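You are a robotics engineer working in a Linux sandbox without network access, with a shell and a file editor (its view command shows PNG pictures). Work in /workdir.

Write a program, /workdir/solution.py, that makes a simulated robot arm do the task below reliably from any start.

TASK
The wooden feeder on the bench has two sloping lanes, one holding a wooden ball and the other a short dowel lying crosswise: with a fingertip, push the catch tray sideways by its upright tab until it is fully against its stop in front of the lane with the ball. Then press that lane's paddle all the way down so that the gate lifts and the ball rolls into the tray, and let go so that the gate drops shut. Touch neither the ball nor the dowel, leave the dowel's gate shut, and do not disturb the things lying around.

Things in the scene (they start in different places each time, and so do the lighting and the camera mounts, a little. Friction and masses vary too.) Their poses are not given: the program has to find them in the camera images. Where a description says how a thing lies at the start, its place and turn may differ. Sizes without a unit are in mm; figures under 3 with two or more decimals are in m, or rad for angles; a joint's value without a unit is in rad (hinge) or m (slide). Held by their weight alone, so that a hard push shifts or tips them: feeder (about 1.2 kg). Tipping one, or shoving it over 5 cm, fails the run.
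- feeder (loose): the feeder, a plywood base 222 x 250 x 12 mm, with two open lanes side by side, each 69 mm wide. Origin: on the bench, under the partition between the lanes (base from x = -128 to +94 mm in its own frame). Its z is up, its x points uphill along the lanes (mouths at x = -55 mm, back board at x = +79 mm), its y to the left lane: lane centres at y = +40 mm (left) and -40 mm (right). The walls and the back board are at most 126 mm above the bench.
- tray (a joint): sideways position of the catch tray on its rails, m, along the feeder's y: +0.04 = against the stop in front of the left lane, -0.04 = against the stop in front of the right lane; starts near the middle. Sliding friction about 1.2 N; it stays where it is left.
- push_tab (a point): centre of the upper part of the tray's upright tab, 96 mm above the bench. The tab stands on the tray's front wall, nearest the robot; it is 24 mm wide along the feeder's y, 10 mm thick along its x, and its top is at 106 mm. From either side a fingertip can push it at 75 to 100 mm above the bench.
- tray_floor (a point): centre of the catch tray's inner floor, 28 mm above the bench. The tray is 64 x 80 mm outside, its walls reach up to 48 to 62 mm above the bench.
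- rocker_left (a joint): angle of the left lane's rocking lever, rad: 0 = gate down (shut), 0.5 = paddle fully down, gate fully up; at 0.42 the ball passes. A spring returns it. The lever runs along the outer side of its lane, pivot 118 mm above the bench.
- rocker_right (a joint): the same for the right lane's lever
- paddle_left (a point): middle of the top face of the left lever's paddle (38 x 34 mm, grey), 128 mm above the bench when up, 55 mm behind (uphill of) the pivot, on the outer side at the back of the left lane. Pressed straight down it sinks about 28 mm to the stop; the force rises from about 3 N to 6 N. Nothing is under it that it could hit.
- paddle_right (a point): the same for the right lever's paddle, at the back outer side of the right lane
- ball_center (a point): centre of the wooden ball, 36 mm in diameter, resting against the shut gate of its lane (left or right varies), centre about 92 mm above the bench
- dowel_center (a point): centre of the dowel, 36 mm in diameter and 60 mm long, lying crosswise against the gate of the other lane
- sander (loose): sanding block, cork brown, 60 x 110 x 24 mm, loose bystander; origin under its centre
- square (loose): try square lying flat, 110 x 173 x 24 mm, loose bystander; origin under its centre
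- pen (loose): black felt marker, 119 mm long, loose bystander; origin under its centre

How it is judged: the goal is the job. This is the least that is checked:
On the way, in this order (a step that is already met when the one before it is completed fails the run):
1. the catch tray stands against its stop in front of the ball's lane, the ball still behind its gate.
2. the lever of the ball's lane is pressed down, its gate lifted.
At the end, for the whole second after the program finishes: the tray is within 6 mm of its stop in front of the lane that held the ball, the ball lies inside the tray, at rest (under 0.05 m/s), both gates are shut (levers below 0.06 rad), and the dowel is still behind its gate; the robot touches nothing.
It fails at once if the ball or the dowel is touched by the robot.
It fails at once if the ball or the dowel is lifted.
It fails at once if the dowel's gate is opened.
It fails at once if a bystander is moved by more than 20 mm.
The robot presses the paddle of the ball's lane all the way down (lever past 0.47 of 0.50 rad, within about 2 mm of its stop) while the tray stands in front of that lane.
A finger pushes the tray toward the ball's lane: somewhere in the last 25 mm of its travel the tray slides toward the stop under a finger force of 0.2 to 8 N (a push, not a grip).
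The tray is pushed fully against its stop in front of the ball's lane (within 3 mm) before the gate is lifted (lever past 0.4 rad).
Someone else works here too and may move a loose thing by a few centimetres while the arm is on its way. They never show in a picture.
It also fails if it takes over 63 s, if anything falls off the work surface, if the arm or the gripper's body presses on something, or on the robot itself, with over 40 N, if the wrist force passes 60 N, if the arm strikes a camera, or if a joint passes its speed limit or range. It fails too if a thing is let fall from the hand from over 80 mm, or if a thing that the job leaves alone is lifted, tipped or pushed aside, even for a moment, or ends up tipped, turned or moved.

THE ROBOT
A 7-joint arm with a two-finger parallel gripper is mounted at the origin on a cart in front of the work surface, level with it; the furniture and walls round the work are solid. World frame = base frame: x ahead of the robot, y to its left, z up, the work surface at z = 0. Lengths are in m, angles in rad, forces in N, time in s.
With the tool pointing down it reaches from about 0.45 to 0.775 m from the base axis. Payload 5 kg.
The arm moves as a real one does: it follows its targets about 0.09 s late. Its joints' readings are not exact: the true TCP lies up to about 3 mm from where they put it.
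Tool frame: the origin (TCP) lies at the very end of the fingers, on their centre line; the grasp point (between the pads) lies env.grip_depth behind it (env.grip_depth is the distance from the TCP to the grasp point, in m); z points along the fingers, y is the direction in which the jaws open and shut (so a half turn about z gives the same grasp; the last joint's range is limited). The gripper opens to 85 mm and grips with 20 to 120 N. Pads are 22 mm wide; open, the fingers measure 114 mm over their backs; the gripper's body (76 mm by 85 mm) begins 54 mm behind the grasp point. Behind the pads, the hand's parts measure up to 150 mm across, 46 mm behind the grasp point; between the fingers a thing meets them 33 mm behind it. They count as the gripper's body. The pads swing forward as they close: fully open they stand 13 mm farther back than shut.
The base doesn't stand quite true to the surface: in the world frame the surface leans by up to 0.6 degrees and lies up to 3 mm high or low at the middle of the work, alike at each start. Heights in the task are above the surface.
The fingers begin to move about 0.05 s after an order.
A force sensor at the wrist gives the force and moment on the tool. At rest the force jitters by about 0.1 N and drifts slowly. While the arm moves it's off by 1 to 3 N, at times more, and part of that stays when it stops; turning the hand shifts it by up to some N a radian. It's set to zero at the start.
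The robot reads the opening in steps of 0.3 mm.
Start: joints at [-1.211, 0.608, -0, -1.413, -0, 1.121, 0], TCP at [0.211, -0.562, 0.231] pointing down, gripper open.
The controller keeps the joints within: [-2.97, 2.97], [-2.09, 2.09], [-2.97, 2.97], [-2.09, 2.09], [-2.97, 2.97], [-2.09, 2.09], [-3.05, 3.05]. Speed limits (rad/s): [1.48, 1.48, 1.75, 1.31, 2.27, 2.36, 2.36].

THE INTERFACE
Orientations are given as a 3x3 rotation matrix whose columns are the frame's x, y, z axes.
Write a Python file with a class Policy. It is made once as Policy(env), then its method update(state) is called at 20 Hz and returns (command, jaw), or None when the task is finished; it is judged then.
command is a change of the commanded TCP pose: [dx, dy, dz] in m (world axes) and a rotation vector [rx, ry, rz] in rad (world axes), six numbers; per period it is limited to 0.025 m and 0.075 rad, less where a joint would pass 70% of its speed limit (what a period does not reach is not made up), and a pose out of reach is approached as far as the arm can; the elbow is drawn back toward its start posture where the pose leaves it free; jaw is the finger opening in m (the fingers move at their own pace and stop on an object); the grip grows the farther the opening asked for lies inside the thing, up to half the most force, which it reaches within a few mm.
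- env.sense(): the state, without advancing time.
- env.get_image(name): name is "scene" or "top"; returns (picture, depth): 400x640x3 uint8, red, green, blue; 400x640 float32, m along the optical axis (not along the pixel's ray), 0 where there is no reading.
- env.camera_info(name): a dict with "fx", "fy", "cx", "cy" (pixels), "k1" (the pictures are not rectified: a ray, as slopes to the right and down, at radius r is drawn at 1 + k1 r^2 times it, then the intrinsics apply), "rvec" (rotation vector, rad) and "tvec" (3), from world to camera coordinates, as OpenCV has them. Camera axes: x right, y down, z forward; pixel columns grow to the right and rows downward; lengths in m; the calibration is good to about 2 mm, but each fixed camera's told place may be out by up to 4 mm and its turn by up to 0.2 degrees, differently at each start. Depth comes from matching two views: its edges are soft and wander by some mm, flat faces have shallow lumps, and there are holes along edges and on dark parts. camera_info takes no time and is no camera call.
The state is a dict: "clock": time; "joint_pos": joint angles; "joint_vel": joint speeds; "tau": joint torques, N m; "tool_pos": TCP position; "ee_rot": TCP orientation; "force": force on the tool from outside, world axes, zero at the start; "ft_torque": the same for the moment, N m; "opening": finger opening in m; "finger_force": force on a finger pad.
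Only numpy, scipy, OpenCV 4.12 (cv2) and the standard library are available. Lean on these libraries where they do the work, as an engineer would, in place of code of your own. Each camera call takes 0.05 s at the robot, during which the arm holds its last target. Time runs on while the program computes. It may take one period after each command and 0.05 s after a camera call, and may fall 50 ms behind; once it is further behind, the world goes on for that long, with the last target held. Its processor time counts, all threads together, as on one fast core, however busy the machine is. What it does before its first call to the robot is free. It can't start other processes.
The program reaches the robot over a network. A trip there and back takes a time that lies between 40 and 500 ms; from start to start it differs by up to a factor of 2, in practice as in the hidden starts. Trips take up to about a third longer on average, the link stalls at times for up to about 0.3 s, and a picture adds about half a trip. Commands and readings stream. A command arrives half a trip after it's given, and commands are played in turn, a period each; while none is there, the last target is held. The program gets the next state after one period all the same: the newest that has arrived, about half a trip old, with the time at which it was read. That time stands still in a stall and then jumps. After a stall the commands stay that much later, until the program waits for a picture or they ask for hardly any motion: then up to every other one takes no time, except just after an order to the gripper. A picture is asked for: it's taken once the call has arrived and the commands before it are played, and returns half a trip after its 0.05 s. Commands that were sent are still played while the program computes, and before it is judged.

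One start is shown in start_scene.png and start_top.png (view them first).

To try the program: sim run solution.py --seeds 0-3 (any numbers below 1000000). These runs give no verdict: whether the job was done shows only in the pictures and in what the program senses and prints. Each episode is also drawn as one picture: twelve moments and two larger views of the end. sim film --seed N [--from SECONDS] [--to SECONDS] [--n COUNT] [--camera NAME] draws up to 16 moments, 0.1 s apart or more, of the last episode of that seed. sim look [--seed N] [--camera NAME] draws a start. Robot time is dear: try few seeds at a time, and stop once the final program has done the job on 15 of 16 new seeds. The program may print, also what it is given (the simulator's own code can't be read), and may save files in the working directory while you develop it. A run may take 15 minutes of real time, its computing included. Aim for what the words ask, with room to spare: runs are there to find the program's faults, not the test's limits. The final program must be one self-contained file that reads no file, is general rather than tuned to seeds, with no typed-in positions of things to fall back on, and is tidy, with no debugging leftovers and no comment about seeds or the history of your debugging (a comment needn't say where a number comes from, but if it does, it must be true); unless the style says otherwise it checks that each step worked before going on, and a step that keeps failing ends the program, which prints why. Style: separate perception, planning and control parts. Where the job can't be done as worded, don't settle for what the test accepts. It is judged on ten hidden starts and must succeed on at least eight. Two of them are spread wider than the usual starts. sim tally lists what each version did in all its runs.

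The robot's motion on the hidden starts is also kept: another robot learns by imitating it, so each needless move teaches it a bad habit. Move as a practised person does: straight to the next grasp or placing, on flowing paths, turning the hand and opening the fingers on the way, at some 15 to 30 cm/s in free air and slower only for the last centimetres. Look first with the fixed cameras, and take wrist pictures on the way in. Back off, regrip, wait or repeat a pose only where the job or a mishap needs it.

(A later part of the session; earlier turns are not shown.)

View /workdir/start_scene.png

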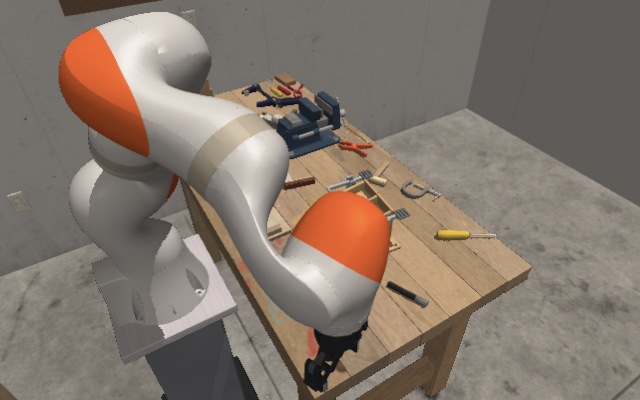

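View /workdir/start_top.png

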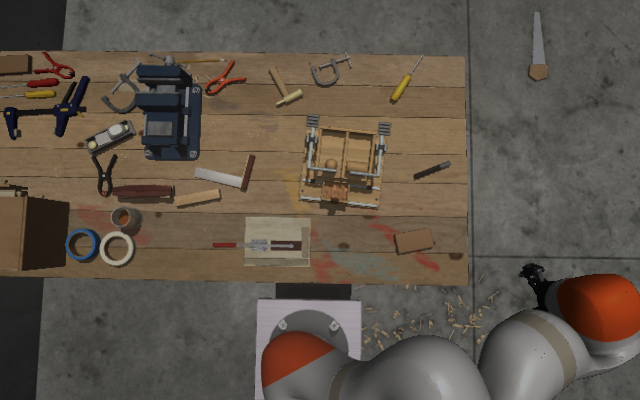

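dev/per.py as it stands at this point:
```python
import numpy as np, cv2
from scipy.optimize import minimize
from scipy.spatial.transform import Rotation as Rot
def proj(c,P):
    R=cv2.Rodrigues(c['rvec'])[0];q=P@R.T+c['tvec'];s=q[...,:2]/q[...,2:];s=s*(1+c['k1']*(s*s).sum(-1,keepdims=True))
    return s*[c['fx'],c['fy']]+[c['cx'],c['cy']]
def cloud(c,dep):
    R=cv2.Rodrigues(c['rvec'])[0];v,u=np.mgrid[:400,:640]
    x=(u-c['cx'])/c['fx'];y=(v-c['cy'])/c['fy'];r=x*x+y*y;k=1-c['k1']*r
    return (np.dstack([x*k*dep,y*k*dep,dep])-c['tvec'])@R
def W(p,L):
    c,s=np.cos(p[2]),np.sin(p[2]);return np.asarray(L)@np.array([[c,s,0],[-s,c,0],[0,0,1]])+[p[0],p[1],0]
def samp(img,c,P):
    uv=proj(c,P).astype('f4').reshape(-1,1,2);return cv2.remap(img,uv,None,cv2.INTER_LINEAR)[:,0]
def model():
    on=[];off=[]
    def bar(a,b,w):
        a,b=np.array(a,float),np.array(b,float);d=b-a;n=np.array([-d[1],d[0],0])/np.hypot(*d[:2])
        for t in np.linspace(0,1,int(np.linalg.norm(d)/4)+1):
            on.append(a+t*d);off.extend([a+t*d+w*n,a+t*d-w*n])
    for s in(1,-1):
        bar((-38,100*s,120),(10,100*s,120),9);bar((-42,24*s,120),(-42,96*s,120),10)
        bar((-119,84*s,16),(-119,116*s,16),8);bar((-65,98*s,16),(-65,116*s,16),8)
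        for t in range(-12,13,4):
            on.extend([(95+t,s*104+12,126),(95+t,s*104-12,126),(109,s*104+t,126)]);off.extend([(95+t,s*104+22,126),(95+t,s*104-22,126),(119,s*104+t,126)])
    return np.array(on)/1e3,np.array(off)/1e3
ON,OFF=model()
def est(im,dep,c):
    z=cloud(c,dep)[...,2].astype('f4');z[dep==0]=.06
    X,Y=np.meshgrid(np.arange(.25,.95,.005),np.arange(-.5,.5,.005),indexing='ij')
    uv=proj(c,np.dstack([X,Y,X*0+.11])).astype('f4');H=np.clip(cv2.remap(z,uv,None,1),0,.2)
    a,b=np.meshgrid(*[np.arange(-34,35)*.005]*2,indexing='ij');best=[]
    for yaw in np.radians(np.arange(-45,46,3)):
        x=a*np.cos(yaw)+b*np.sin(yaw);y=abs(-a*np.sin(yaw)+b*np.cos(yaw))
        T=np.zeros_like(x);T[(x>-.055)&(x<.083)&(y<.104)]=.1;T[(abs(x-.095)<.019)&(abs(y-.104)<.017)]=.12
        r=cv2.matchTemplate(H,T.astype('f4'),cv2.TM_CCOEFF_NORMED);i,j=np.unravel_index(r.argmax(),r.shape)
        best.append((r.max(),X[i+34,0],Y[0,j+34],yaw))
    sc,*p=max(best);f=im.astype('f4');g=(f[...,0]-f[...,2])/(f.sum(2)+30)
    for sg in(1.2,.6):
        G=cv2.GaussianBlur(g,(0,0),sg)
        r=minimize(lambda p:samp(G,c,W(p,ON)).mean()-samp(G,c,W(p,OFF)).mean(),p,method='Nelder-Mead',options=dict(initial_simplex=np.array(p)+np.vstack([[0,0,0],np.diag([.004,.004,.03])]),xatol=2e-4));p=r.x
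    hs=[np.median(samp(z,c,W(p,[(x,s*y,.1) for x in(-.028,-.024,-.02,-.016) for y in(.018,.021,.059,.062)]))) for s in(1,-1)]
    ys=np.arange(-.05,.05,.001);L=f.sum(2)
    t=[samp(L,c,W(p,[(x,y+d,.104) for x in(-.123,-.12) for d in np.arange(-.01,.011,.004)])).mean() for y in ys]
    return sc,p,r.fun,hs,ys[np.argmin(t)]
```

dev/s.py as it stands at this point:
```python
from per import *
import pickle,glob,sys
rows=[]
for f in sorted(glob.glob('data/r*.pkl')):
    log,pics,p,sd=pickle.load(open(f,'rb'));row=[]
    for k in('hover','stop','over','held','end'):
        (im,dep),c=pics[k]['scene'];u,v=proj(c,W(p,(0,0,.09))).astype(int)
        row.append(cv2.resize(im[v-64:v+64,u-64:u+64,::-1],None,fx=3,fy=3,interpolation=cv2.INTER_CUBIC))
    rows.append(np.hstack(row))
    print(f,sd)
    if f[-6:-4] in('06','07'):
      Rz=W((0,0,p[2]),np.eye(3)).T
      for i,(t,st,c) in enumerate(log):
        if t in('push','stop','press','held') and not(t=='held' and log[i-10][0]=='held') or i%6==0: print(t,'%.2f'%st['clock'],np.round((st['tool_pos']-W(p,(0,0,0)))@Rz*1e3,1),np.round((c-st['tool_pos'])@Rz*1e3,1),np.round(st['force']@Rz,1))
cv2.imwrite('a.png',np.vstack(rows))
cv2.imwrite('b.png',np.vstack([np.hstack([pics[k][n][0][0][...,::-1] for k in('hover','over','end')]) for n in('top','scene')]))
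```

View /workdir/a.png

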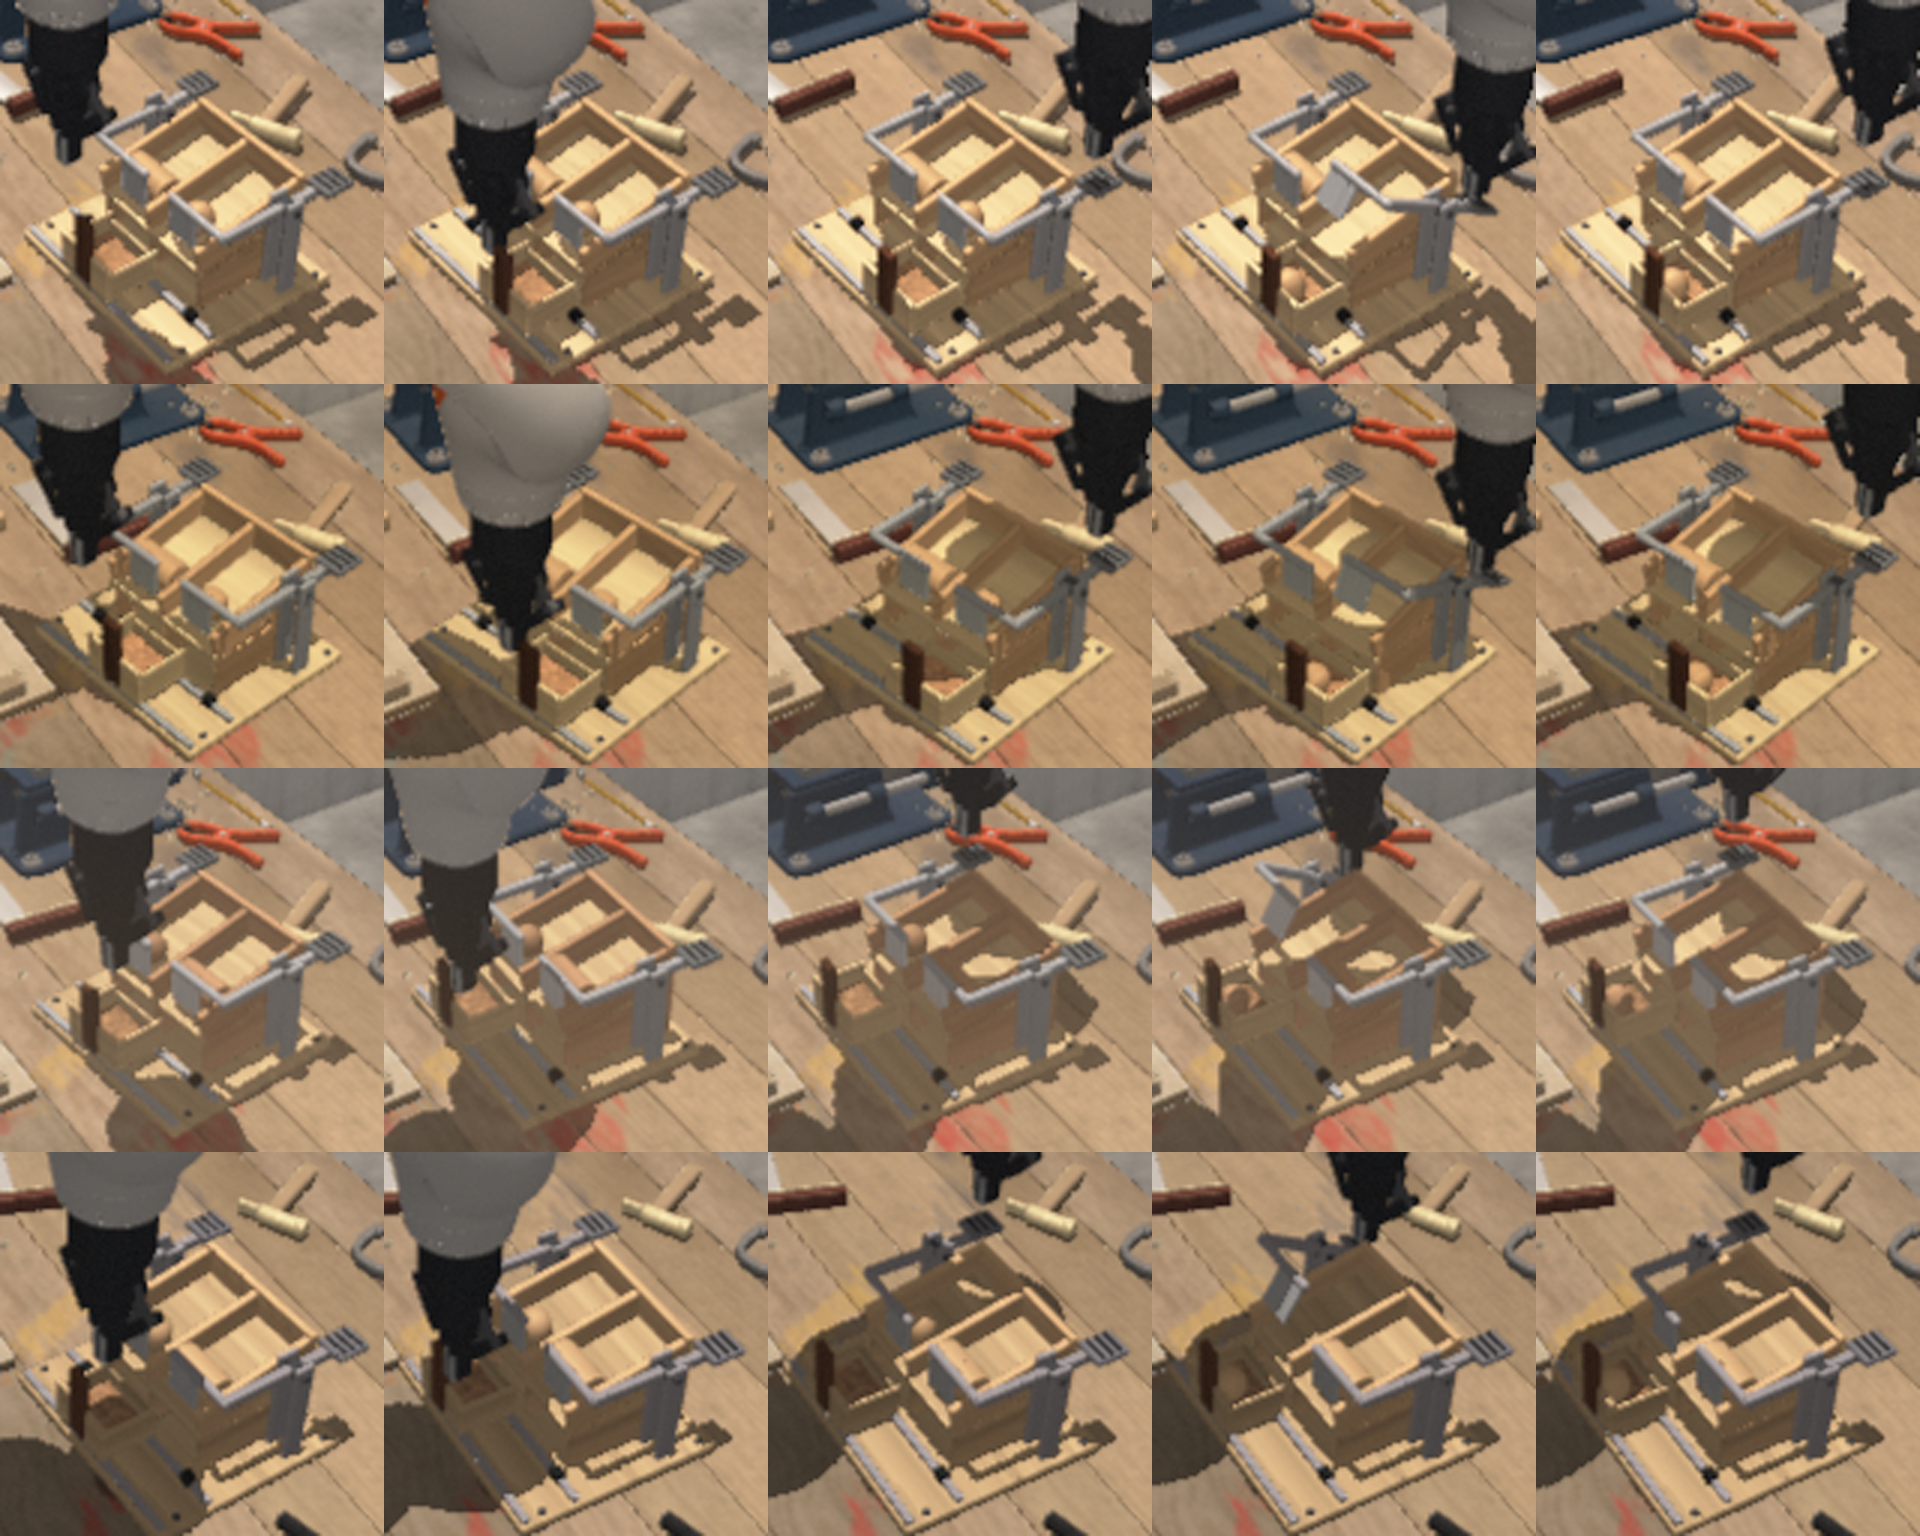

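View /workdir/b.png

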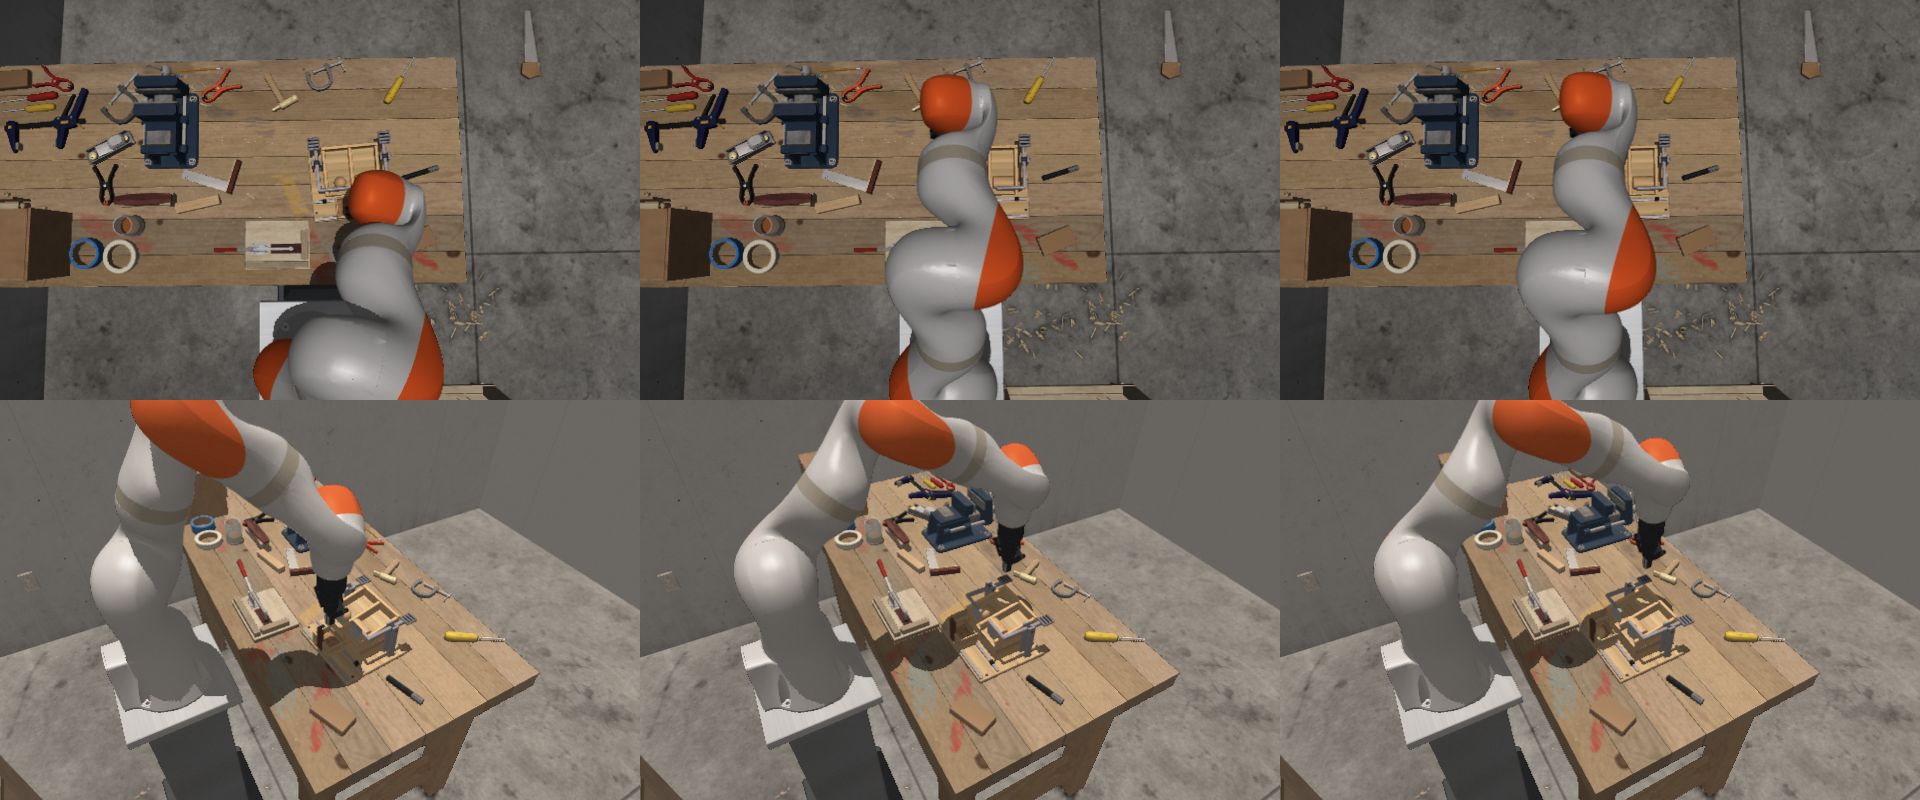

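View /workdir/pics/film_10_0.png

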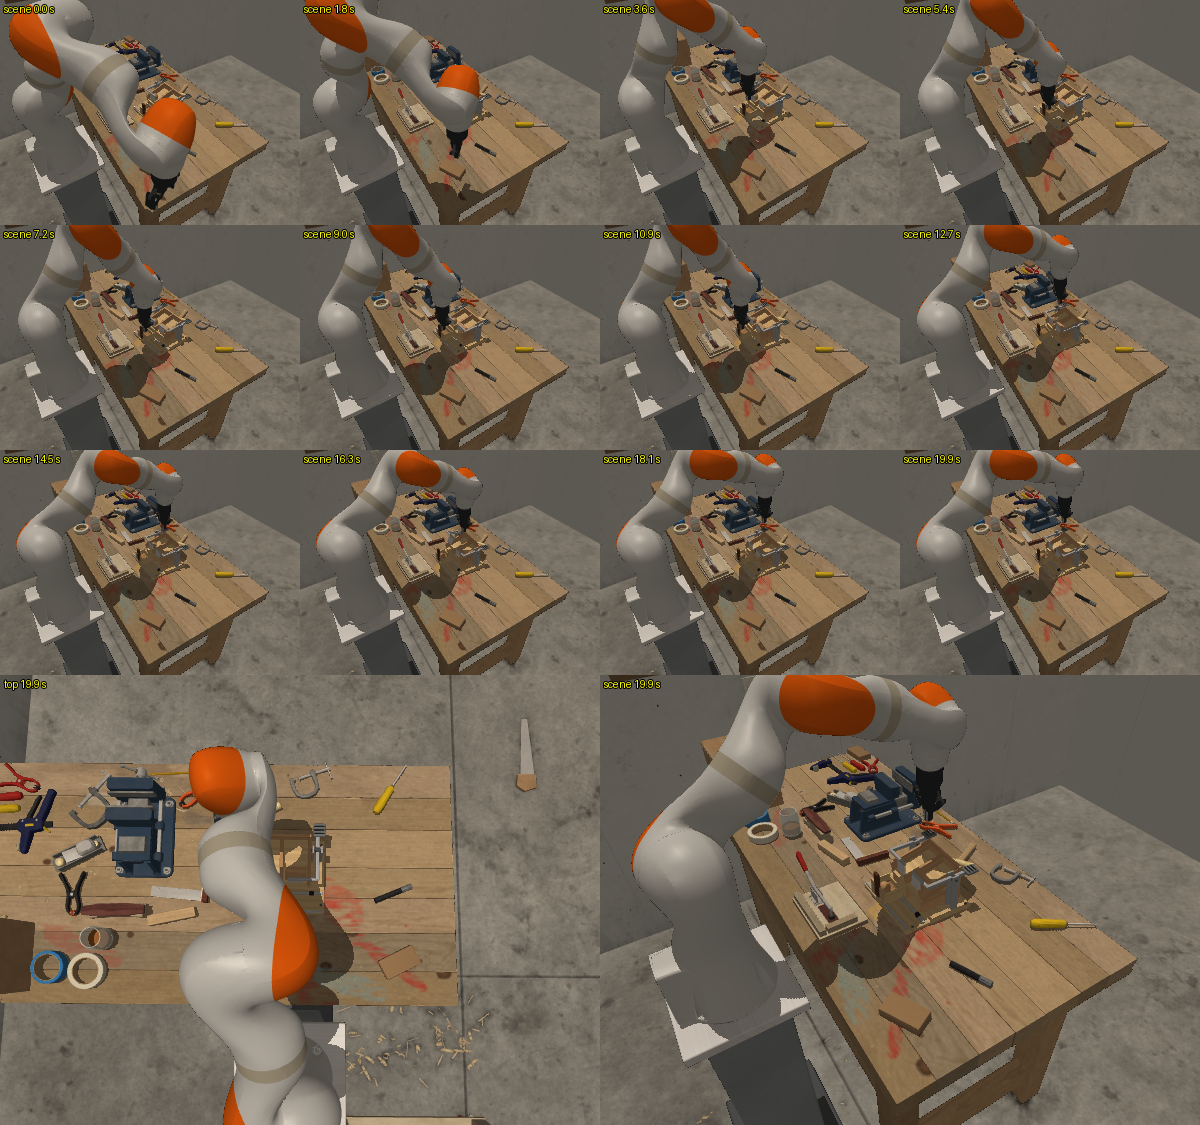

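```bash
cd /workdir; cat > dev/percep.py <<'E'
"""Slide the feeder's tray in front of the ball's lane, then release the ball into it.

Perception fits a box model of the feeder to the fixed cameras' pictures.
Planning turns the fitted pose into timed fingertip paths.
Control streams those paths and finds the two hard stops by touch.
"""
from dataclasses import dataclass, replace

import cv2
import numpy as np
from scipy.ndimage import distance_transform_edt
from scipy.optimize import minimize
from scipy.spatial.transform import Rotation, Slerp

MM = 1e-3
PERIOD = 0.05
UP = np.array([0.0, 0.0, 1.0])


class Failure(Exception):
    """The job cannot go on; the message says why."""


# ---------------------------------------------------------------------------
# The feeder, in its own frame. A side is +1 (left lane) or -1 (right lane).
# ---------------------------------------------------------------------------

TRAY_STOP = 40 * MM
TRAY_X = -92 * MM
TAB_X = -121 * MM
TAB_HALF_WIDTH = 12 * MM
PADDLE_X, PADDLE_Y, PADDLE_Z = 95 * MM, 104 * MM, 128 * MM
PIVOT_X, PIVOT_Z = 40 * MM, 118 * MM
LEVER_TRAVEL = 0.5

# Boxes (x0, x1, y0, y1, z0, z1) in mm of the left half; the right half is its mirror image.
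GATE_BOXES = [
    (-46, -38, 19, 104, 113, 123),   # cross bar
    (-45, -41, 20, 60, 82, 113),     # gate plate
    (-46, 29, 95, 105, 113, 123),    # lever, ahead of the pivot
]
OTHER_METAL_BOXES = [
    (29, 78, 95, 105, 113, 123),     # lever, behind the pivot
    (76, 114, 87, 121, 123, 128),    # paddle
    (29, 51, 85, 91, 12, 127),       # inner post
    (29, 51, 109, 115, 12, 127),     # outer post
    (-69, -61, 0, 120, 12, 17),      # back rail
    (-123, -115, 0, 120, 12, 17),    # front rail
    (-70, -58, 80, 94, 12, 28),      # tray stop
]
WOOD_BOXES = [
    (-55, 83, 0, 81, 12, 72),        # body under the lane
    (-55, 83, 74, 81, 72, 100),      # outer wall, lower part
    (15, 83, 74, 81, 100, 115),      # outer wall, upper part
    (-55, 83, 0, 4, 72, 100),        # partition
    (75, 83, 0, 81, 72, 126),        # back board
]


@dataclass(frozen=True)
class Feeder:
    """Pose of the feeder on the bench and of the tray on its rails."""
    x: float
    y: float
    yaw: float
    tray: float = 0.0

    @property
    def pose(self):
        return np.array([self.x, self.y, self.yaw])

    @property
    def axes(self):
        c, s = np.cos(self.yaw), np.sin(self.yaw)
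        return np.array([[c, -s, 0.0], [s, c, 0.0], [0.0, 0.0, 1.0]])

    def at(self, pose):
        return replace(self, x=pose[0], y=pose[1], yaw=pose[2])

    def to_world(self, points):
        return np.asarray(points) @ self.axes.T + (self.x, self.y, 0.0)

    def to_local(self, points):
        return (np.asarray(points) - (self.x, self.y, 0.0)) @ self.axes

    def boxes(self):
        """All boxes in m, the metal ones first, and the number of metal ones."""
        def both_halves(half):
            return [b for x0, x1, y0, y1, z0, z1 in half
                    for b in ((x0, x1, y0, y1, z0, z1), (x0, x1, -y1, -y0, z0, z1))]
        t = self.tray / MM
        tray = [(-124, -60, t - 40, t + 40, 12, 52), (-126, -116, t - 12, t + 12, 52, 106)]
        metal = both_halves(GATE_BOXES + OTHER_METAL_BOXES)
        return np.array(metal + both_halves(WOOD_BOXES) + tray) * MM, len(metal)


def grid(xs, ys, zs):
    """All combinations of the given coordinates, as rows."""
    return np.stack(np.meshgrid(xs, ys, zs, indexing="ij"), -1).reshape(-1, 3)


# ---------------------------------------------------------------------------
# Perception
# ---------------------------------------------------------------------------

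class View:
    """One picture from a fixed camera, with its geometry."""

    def __init__(self, picture, depth, info):
        self.depth = depth
        self.rotation = cv2.Rodrigues(np.asarray(info["rvec"], float))[0]
        self.eye = -self.rotation.T @ info["tvec"]
        self.focal = np.array([info["fx"], info["fy"]])
        self.centre = np.array([info["cx"], info["cy"]])
        self.k1 = info["k1"]
        colour = picture.astype(np.float32)
        self.brightness = colour[..., 0] + colour[..., 1] + colour[..., 2]
        # High on wood, near zero on metal, and much the same in light and shadow.
        self.warmth = (colour[..., 0] - colour[..., 2]) / (self.brightness + 30)

    def project(self, points):
        local = (points - self.eye) @ self.rotation.T
        slopes = local[..., :2] / local[..., 2:]
        return slopes * (1 + self.k1 * (slopes ** 2).sum(-1, keepdims=True)) * self.focal + self.centre

    def rays(self, pixels):
        """World directions through the pixels, scaled to unit depth."""
        slopes = (pixels - self.centre) / self.focal
        slopes = slopes / (1 + self.k1 * (slopes ** 2).sum(-1, keepdims=True))
        return np.concatenate([slopes, np.ones_like(slopes[..., :1])], -1) @ self.rotation

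    def sample(self, image, points, interpolation=cv2.INTER_LINEAR):
        """The image's values where the world points are drawn."""
        pixels = self.project(points).astype(np.float32)
        values = cv2.remap(image, pixels.reshape(-1, *pixels.shape[-2:]), None, interpolation,
                           borderMode=cv2.BORDER_REPLICATE)
        return values.reshape(points.shape[:-1])

    def heights(self, points):
        """Height of the surface seen toward each world point; NaN without a reading."""
        seen = self.sample(self.depth, points, cv2.INTER_NEAREST)
        offsets = points - self.eye
        z = self.eye[2] + offsets[..., 2] * seen / (offsets @ self.rotation[2])
        return np.where(seen > 0, z, np.nan)

    def hidden_by_hand(self, points, tip, axis):
        """Which world points are drawn on the hand (a row of spheres behind the fingertip)."""
        sight = points - self.eye
        sight /= np.linalg.norm(sight, axis=-1, keepdims=True)
        hidden = np.zeros(len(points), bool)
        for behind, radius in HAND_SPHERES:
            centre = tip - behind * axis - self.eye
            hidden |= centre @ centre - (sight @ centre) ** 2 < radius ** 2
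        return hidden


HAND_SPHERES = np.array([(10, 24), (35, 36), (75, 62), (120, 60), (170, 64), (230, 80), (300, 100)]) * MM


class MetalPattern:
    """How the feeder's grey metal parts stand out from the wood in one view.

    The box model is ray-cast at a guessed pose. Each pixel on or beside metal becomes a point
    fixed to the feeder, labelled with its share of metal, so that nearby poses are cheap to score.
    """

    def __init__(self, view, feeder, hand=None):
        self.view = view
        corners = view.project(feeder.to_world(grid([-0.14, 0.13], [-0.14, 0.14], [0.0, 0.13])))
        (u0, v0), (u1, v1) = corners.min(0), corners.max(0)
        pixels = np.stack(np.meshgrid(np.arange(u0, u1, 0.75), np.arange(v0, v1, 0.75)), -1)
        eye = feeder.to_local(view.eye)
        rays = view.rays(pixels) @ feeder.axes
        boxes, metal_count = feeder.boxes()
        depth, index = cast_rays(eye, rays, boxes)

        metal = (index >= 0) & (index < metal_count)
        gap, nearest = distance_transform_edt(~metal, return_indices=True)
        keep = gap < 3.5
        points = (eye + rays * depth[tuple(nearest)][..., None])[keep]
        share = cv2.GaussianBlur(metal.astype(np.float32), (0, 0), 1.0)[keep]
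        on_gate = index[tuple(nearest)][keep] < 2 * len(GATE_BOXES)
        seen = np.ones(len(points), bool)
        if hand is not None:
            seen = ~view.hidden_by_hand(feeder.to_world(points), *hand)
        self.points, self.share, self.on_gate = points[seen], share[seen], on_gate[seen]
        self.sharp = cv2.GaussianBlur(view.warmth, (0, 0), 0.6)

    def scores(self, poses, image=None, subset=slice(None)):
        """Correlation between the pattern and the picture for each pose (x, y, yaw)."""
        poses = np.atleast_2d(poses)
        x, y, z = self.points[subset].T
        c, s = np.cos(poses[:, 2:]), np.sin(poses[:, 2:])
        world = np.stack(np.broadcast_arrays(
            poses[:, :1] + c * x - s * y, poses[:, 1:2] + s * x + c * y, z), -1)
        values = self.view.sample(self.sharp if image is None else image, world)
        values = values - values.mean(1, keepdims=True)
        wood = self.share[subset].mean() - self.share[subset]
        return values @ wood / (np.linalg.norm(values, axis=1) * np.linalg.norm(wood) + 1e-9)

    def search(self, pose, reach, turn):
        """The best pose on a coarse grid round the given one."""
        shifts = np.arange(-reach, reach + MM, 6 * MM)
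        poses = pose + grid(shifts, shifts, np.arange(-turn, turn + 0.01, 0.06))
        soft = cv2.GaussianBlur(self.view.warmth, (0, 0), 1.1)
        subset = np.random.default_rng(0).permutation(len(self.points))[:300]
        return poses[self.scores(poses, soft, subset).argmax()]

    def refine(self, pose):
        simplex = pose + np.vstack([np.zeros(3), np.diag([4 * MM, 4 * MM, 0.03])])
        best = minimize(lambda p: -self.scores(p)[0], pose, method="Nelder-Mead",
                        options={"initial_simplex": simplex, "xatol": 4e-4, "fatol": 1e-3})
        return best.x, -best.fun


def cast_rays(eye, rays, boxes):
    """Depth of the first box on each ray and that box's index (-1 for none)."""
    inverse = np.moveaxis(1 / np.where(rays == 0, 1e-9, rays), -1, 0).astype(np.float32, order="C")
    depth = np.full(rays.shape[:-1], np.inf, np.float32)
    index = np.full(rays.shape[:-1], -1)
    for i, box in enumerate(boxes):
        faces = (box.reshape(3, 2) - eye[:, None]).astype(np.float32)
        a, b = inverse * faces[:, 0, None, None], inverse * faces[:, 1, None, None]
        enter, leave = np.minimum(a, b).max(0), np.maximum(a, b).min(0)
        hit = (enter < leave) & (enter < depth)
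        depth[hit], index[hit] = enter[hit], i
    return depth, index


def find_outline(view):
    """Rough pose of the feeder: its raised outline, matched over the bench within reach."""
    cell, half = 5 * MM, 34
    xs, ys = np.arange(0.2, 1.0, cell), np.arange(-0.55, 0.55, cell)
    heights = view.heights(grid(xs, ys, [0.11]).reshape(len(xs), len(ys), 3))
    heights = np.clip(np.nan_to_num(heights, nan=0.06), 0.0, 0.2).astype(np.float32)
    offsets = np.arange(-half, half + 1) * cell
    patch = grid(offsets, offsets, [0.0]).reshape(len(offsets), len(offsets), 3)
    matches = []
    for yaw in np.radians(np.arange(-60, 61, 4)):
        x, y, _ = np.moveaxis(Feeder(0.0, 0.0, yaw).to_local(patch), -1, 0)
        outline = np.zeros(x.shape, np.float32)
        outline[(x > -55 * MM) & (x < 83 * MM) & (abs(y) < PADDLE_Y)] = 0.1
        outline[(abs(x - PADDLE_X) < 19 * MM) & (abs(abs(y) - PADDLE_Y) < 17 * MM)] = PADDLE_Z
        _, score, _, (j, i) = cv2.minMaxLoc(cv2.matchTemplate(heights, outline, cv2.TM_CCOEFF_NORMED))
        matches.append((score, xs[i + half], ys[j + half], yaw))
    return Feeder(*max(matches)[1:])


def fit_feeder(view, guess, hand=None):
    """The feeder near a guess, and how well it matches; looks farther if it has been moved."""
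    pattern = MetalPattern(view, guess, hand)
    pose, score = pattern.refine(guess.pose)
    if score < GOOD_MATCH:
        rough = pattern.search(guess.pose, reach=72 * MM, turn=0.3)
        found = MetalPattern(view, guess.at(rough), hand).refine(rough)
        pose, score = max((pose, score), found, key=lambda fit: fit[1])
    return guess.at(pose), score

GOOD_MATCH=.65

def find_tray(view, feeder):
    """Position of the tray on its rails, from the dark tab."""
    ys = np.arange(-48, 48.1, 0.5) * MM
    tab = grid([TAB_X - 2 * MM, TAB_X + 2 * MM], np.arange(-10, 11, 2) * MM, np.array([84, 92, 100]) * MM)
    points = feeder.to_world(tab + grid([0.0], ys, [0.0])[:, None])
    return ys[view.sample(view.brightness, points).mean(1).argmin()]
E
cat > dev/e.py <<'E'
from percep import *
import pickle,glob,time
np.set_printoptions(precision=1,suppress=True,linewidth=200)
def V(p): return View(*p[0],p[1])
rows=[]
for f in sorted(glob.glob('data/r*.pkl')):
    log,pics,p,sd=pickle.load(open(f,'rb'))
    t=time.process_time();v=V(pics['start']['top']);F=find_outline(v);F,sc=fit_feeder(v,F);F=replace(F,tray=find_tray(v,F));print(f,sd,F,sc,time.process_time()-t)
    row=[]
    for k in('start','hover','down','stop','over','held','end'):
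      for n in('scene','top'):
        if (k=='start')!=(n=='top'):continue
        st=pics[k]['st'];v=V(pics[k][n]);t=time.process_time();hand=(st['tool_pos'],st['ee_rot'][:,2])
        g=F if k in('start','hover','down') else replace(F,tray=sd*.04)
        G,sc=fit_feeder(v,g,hand);print(' ',k,n,(G.pose-F.pose)*[1e3,1e3,57.3],'%.2f'%sc,'tray %.1f'%(find_tray(v,G)*1e3),'%.3f'%(time.process_time()-t),G.to_local(st['tool_pos'])*1e3)
        if k in('start','hover','over'):
            im=pics[k][n][0][0];u,w=v.project(G.to_world((0,0,.08))).astype(int);o=cv2.resize(im[w-64:w+64,u-64:u+64,::-1],None,fx=5,fy=5,interpolation=cv2.INTER_CUBIC)
            P=MetalPattern(v,G,hand)
            for q in (v.project(G.to_world(P.points[(P.share>.5)]))-[u-64,w-64]+.5)*5: o[int(q[1])%640,int(q[0])%640]=(0,0,255)
            row.append(o)
    rows.append(np.hstack(row))
    for tag in('push','press'):
        L=[(F.to_local(st['tool_pos'])*1e3,st['force']@F.axes) for t,st,c in log if t==tag or (tag=='press' and t=='held')]
        if f[-6:-4]>'07': print(tag,' '.join('%.1f:%.1f'%((a[1],b[1]) if tag=='push' else (a[2],b[2])) for a,b in L))
cv2.imwrite('a.png',np.vstack(rows[::2]))
E
python3 dev/e.py
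```

View /workdir/a.png

```text
data/r06.pkl -1 Feeder(x=np.float64(0.5855179565550627), y=np.float64(-0.047569222021022574), yaw=np.float64(0.10693428715875998), tray=np.float64(0.014)) 0.9158540964126587 0.04174454499999991
  start top [-0. -0.  0.] 0.94 tray 14.0 0.023 [-427.1 -471.   231.3]
  hover scene [-4.1  6.4  0.3] 0.93 tray 15.0 0.024 [-118.3   43.5  155. ]
  down scene [-4.3  6.2  0.4] 0.93 tray 16.0 0.022 [-118.   44.   87.]
  stop scene [-4.   5.1  0.9] 0.94 tray -36.0 0.019 [-118.6  -22.2   87. ]
  over scene [-4.   5.4  1. ] 0.93 tray -40.0 0.024 [  89.7 -106.5  160.4]
  held scene [-3.8  5.6  0.9] 0.72 tray -38.0 0.024 [  89.8 -106.7  108.6]
  end scene [-4.5  5.6  0.7] 0.93 tray -39.0 0.024 [  90.8 -106.2  177.4]
data/r07.pkl -1 Feeder(x=np.float64(0.5716160593181316), y=np.float64(0.006789387794383615), yaw=np.float64(0.17996063183100486), tray=np.float64(-0.0045000000000000005)) 0.9419560432434082 0.04477105799999981
  start top [-0.   0.2 -0.1] 0.95 tray -5.0 0.022 [-455.6 -495.5  231.3]
  hover scene [ 5.4 -1.5  0.4] 0.93 tray 1.0 0.022 [-126.3   34.4  155. ]
  down scene [ 5.6 -1.2  0.3] 0.93 tray 1.5 0.020 [-126.5   34.    87. ]
  stop scene [ 4.7 -7.5  4.2] 0.93 tray -33.0 0.021 [-126.1  -16.9   87.1]
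  over scene [ 4.6 -7.4  4.1] 0.91 tray -37.5 0.027 [ 79.  -98.2 160.4]
  held scene [ 4.3 -6.9  4.2] 0.72 tray -37.5 0.022 [ 80.1 -99.8 115.6]
  end scene [ 2.8 -6.2  4.2] 0.91 tray -36.5 0.024 [ 80.4 -99.9 184.4]
data/r08.pkl 1 Feeder(x=np.float64(0.6015444388919692), y=np.float64(0.016434433861966264), yaw=np.float64(0.1098819973921635), tray=np.float64(0.0145)) 0.9141218066215515 0.04261602599999992
  start top [-0.1 -0.1  0.1] 0.94 tray 15.0 0.024 [-451.9 -531.   231.3]
  hover scene [-1.5  4.1  0.6] 0.92 tray 17.0 0.020 [-120.9  -24.2  155. ]
  down scene [-1.3  4.1  0.5] 0.92 tray 17.0 0.021 [-121.   -24.6   87. ]
  stop scene [-7.5 15.6 -6.9] 0.89 tray 45.5 0.031 [-118.    9.   87.]
  over scene [-7.  16.4 -7.1] 0.91 tray 43.0 0.030 [ 84.6  95.3 160.3]
  held scene [-6.6 16.1 -7.2] 0.77 tray 44.0 0.033 [ 84.2  95.9 110.4]
  end scene [-7.7 16.  -6.8] 0.89 tray 43.5 0.029 [ 85.9  95.2 178.8]
push -21.4:-0.5 -21.4:-0.3 -21.4:-0.2 -21.4:-0.4 -21.0:-1.4 -19.6:-0.8 -17.7:-0.5 -15.7:-0.8 -13.7:-0.8 -11.7:-2.3 -9.7:-2.0 -8.1:-2.0 -5.8:-2.1 -3.8:-2.1 -1.7:-2.5 0.3:-1.8 2.2:-1.8 3.9:-0.9 4.9:-1.5 5.4:-1.6 6.0:-1.7 6.5:-1.4 7.0:-1.7 7.5:-1.9 8.0:-1.8 8.5:-1.5 9.0:-1.4 9.5:-1.7 10.0:-1.7 10.5:-1.7 11.0:-1.9 11.5:-1.8 12.0:-1.6 12.5:-2.0 13.0:-2.5 13.4:-2.4 13.9:-2.3 14.4:-2.2 14.9:-2.1 15.4:-2.4 15.9:-2.5 16.4:-2.2 16.9:-2.4 17.5:-2.6 17.9:-2.3 18.4:-2.5 18.9:-2.5 19.4:-2.2 19.9:-2.6 20.4:-2.5 20.9:-2.9 21.4:-2.6 21.9:-2.3 22.4:-2.1 22.9:-2.5 23.4:-2.7 23.9:-2.8 24.4:-2.8 24.9:-2.3 25.4:-2.6 25.9:-2.5 26.4:-2.7 26.9:-2.7 27.4:-2.5 27.9:-2.5 28.4:-2.7 28.9:-2.5 29.4:-2.9 29.9:-2.5 30.4:-2.9 30.9:-2.3 31.4:-2.4 31.9:-2.5 32.4:-2.4 32.9:-2.4 33.3:-2.8 33.9:-3.0 34.4:-2.6 34.9:-2.8 35.4:-2.8 35.9:-2.6 36.4:-2.6 36.9:-2.7
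press 160.2:0.2 160.3:0.0 160.3:0.1 160.3:0.0 159.9:1.1 158.5:0.5 156.6:0.5 154.6:1.1 152.6:0.1 150.6:0.5 148.6:0.1 146.6:0.3 144.6:0.0 142.6:0.1 140.6:-0.1 138.6:0.4 136.6:-0.2 134.6:0.2 132.6:0.5 130.7:5.7 129.0:6.1 127.0:6.3 125.1:6.6 123.1:7.2 121.1:7.1 119.1:6.8 117.1:7.2 115.1:8.1 113.3:7.6 112.3:8.7 111.8:9.2 111.3:17.0 111.1:23.7 110.8:29.9 110.6:36.4 110.4:40.5 110.4:40.0 110.4:39.8 110.4:40.0 110.4:40.4 110.4:39.9 110.4:40.2 110.4:40.1 110.4:39.8 110.4:39.9 110.4:40.1 110.4:39.9 110.4:40.1 110.4:40.2 110.4:40.2 110.4:39.9
data/r09.pkl 1 Feeder(x=np.float64(0.5303856275465888), y=np.float64(-0.13269361723724532), yaw=np.float64(0.08485555554792559), tray=np.float64(0.015)) 0.9199686050415039 0.03841869900000017
  start top [ 0.  -0.1  0.1] 0.95 tray 15.0 0.022 [-355.  -399.6  231.3]
  hover scene [-0.1  4.4  0.3] 0.95 tray 15.5 0.023 [-121.7  -23.7  155. ]
  down scene [-0.1  4.5  0.3] 0.96 tray 14.5 0.020 [-121.7  -23.8   87. ]
  stop scene [-2.8 11.1 -3.8] 0.94 tray 43.0 0.033 [-120.6   13.9   87.1]
  over scene [-2.8 10.3 -3.8] 0.95 tray 43.0 0.029 [ 95.  100.4 160. ]
  held scene [-2.3 10.4 -4. ] 0.79 tray 43.0 0.029 [ 94.3 100.6 105.2]
  end scene [-3.7 10.  -3.5] 0.94 tray 44.0 0.027 [ 96.5 100.  174. ]
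push -19.8:0.1 -19.8:-0.1 -19.8:0.0 -19.8:-0.5 -19.2:-1.3 -17.7:-0.7 -15.8:-0.2 -13.8:-0.5 -11.8:-0.4 -9.8:-0.6 -7.8:-1.5 -5.9:-1.5 -3.8:-1.3 -1.9:-1.2 0.1:-1.5 2.1:-1.5 4.1:-1.3 5.7:-0.4 6.6:-1.0 7.1:-1.5 7.6:-1.2 8.1:-1.3 8.6:-1.0 9.1:-1.2 9.6:-1.4 10.1:-1.5 10.6:-1.2 11.1:-1.4 11.6:-1.1 12.1:-1.2 12.6:-1.3 13.1:-1.2 13.6:-1.3 14.1:-1.5 14.6:-1.1 15.1:-1.2 15.6:-1.2 16.1:-1.1 16.6:-1.1 17.1:-1.5 17.6:-2.2 18.1:-2.2 18.6:-2.0 19.0:-2.3 19.6:-2.5 20.1:-2.1 20.6:-2.4 21.1:-2.5 21.6:-2.2 22.1:-2.2 22.6:-2.2 23.1:-2.0 23.6:-2.1 24.1:-2.3 24.6:-2.3 25.1:-2.3 25.6:-2.3 26.1:-2.5 26.6:-2.3 27.1:-2.4 27.6:-2.6 28.1:-2.3 28.6:-2.2 29.1:-2.2 29.6:-2.2 30.1:-2.7 30.6:-2.2 31.1:-2.3 31.6:-2.3
press 159.9:-0.3 160.0:-0.5 160.0:-0.6 160.0:0.1 159.4:0.3 157.9:0.4 156.0:0.1 154.0:-0.1 152.0:0.3 149.9:0.2 148.0:-0.0 146.0:0.4 143.9:-0.1 141.9:0.1 140.0:0.0 138.0:0.2 135.9:-0.1 134.0:-0.2 131.9:0.3 130.1:4.4 128.2:4.4 126.3:4.7 124.3:4.8 122.3:4.8 120.3:5.1 118.3:5.3 116.3:5.4 114.3:5.7 112.7:5.3 111.8:6.0 111.2:6.9 110.7:6.9 110.2:6.8 109.7:6.6 109.2:6.6 108.7:6.6 108.2:6.8 107.7:7.2 107.2:7.3 106.7:7.5 106.2:13.2 105.9:20.4 105.6:27.7 105.3:34.9 105.2:38.5 105.2:39.1 105.2:38.8 105.2:38.5 105.2:38.7 105.2:38.8 105.2:38.7 105.2:38.5 105.2:38.6 105.2:38.6 105.2:38.7 105.2:38.6 105.2:38.7 105.2:38.9 105.2:38.6 105.2:38.9
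```

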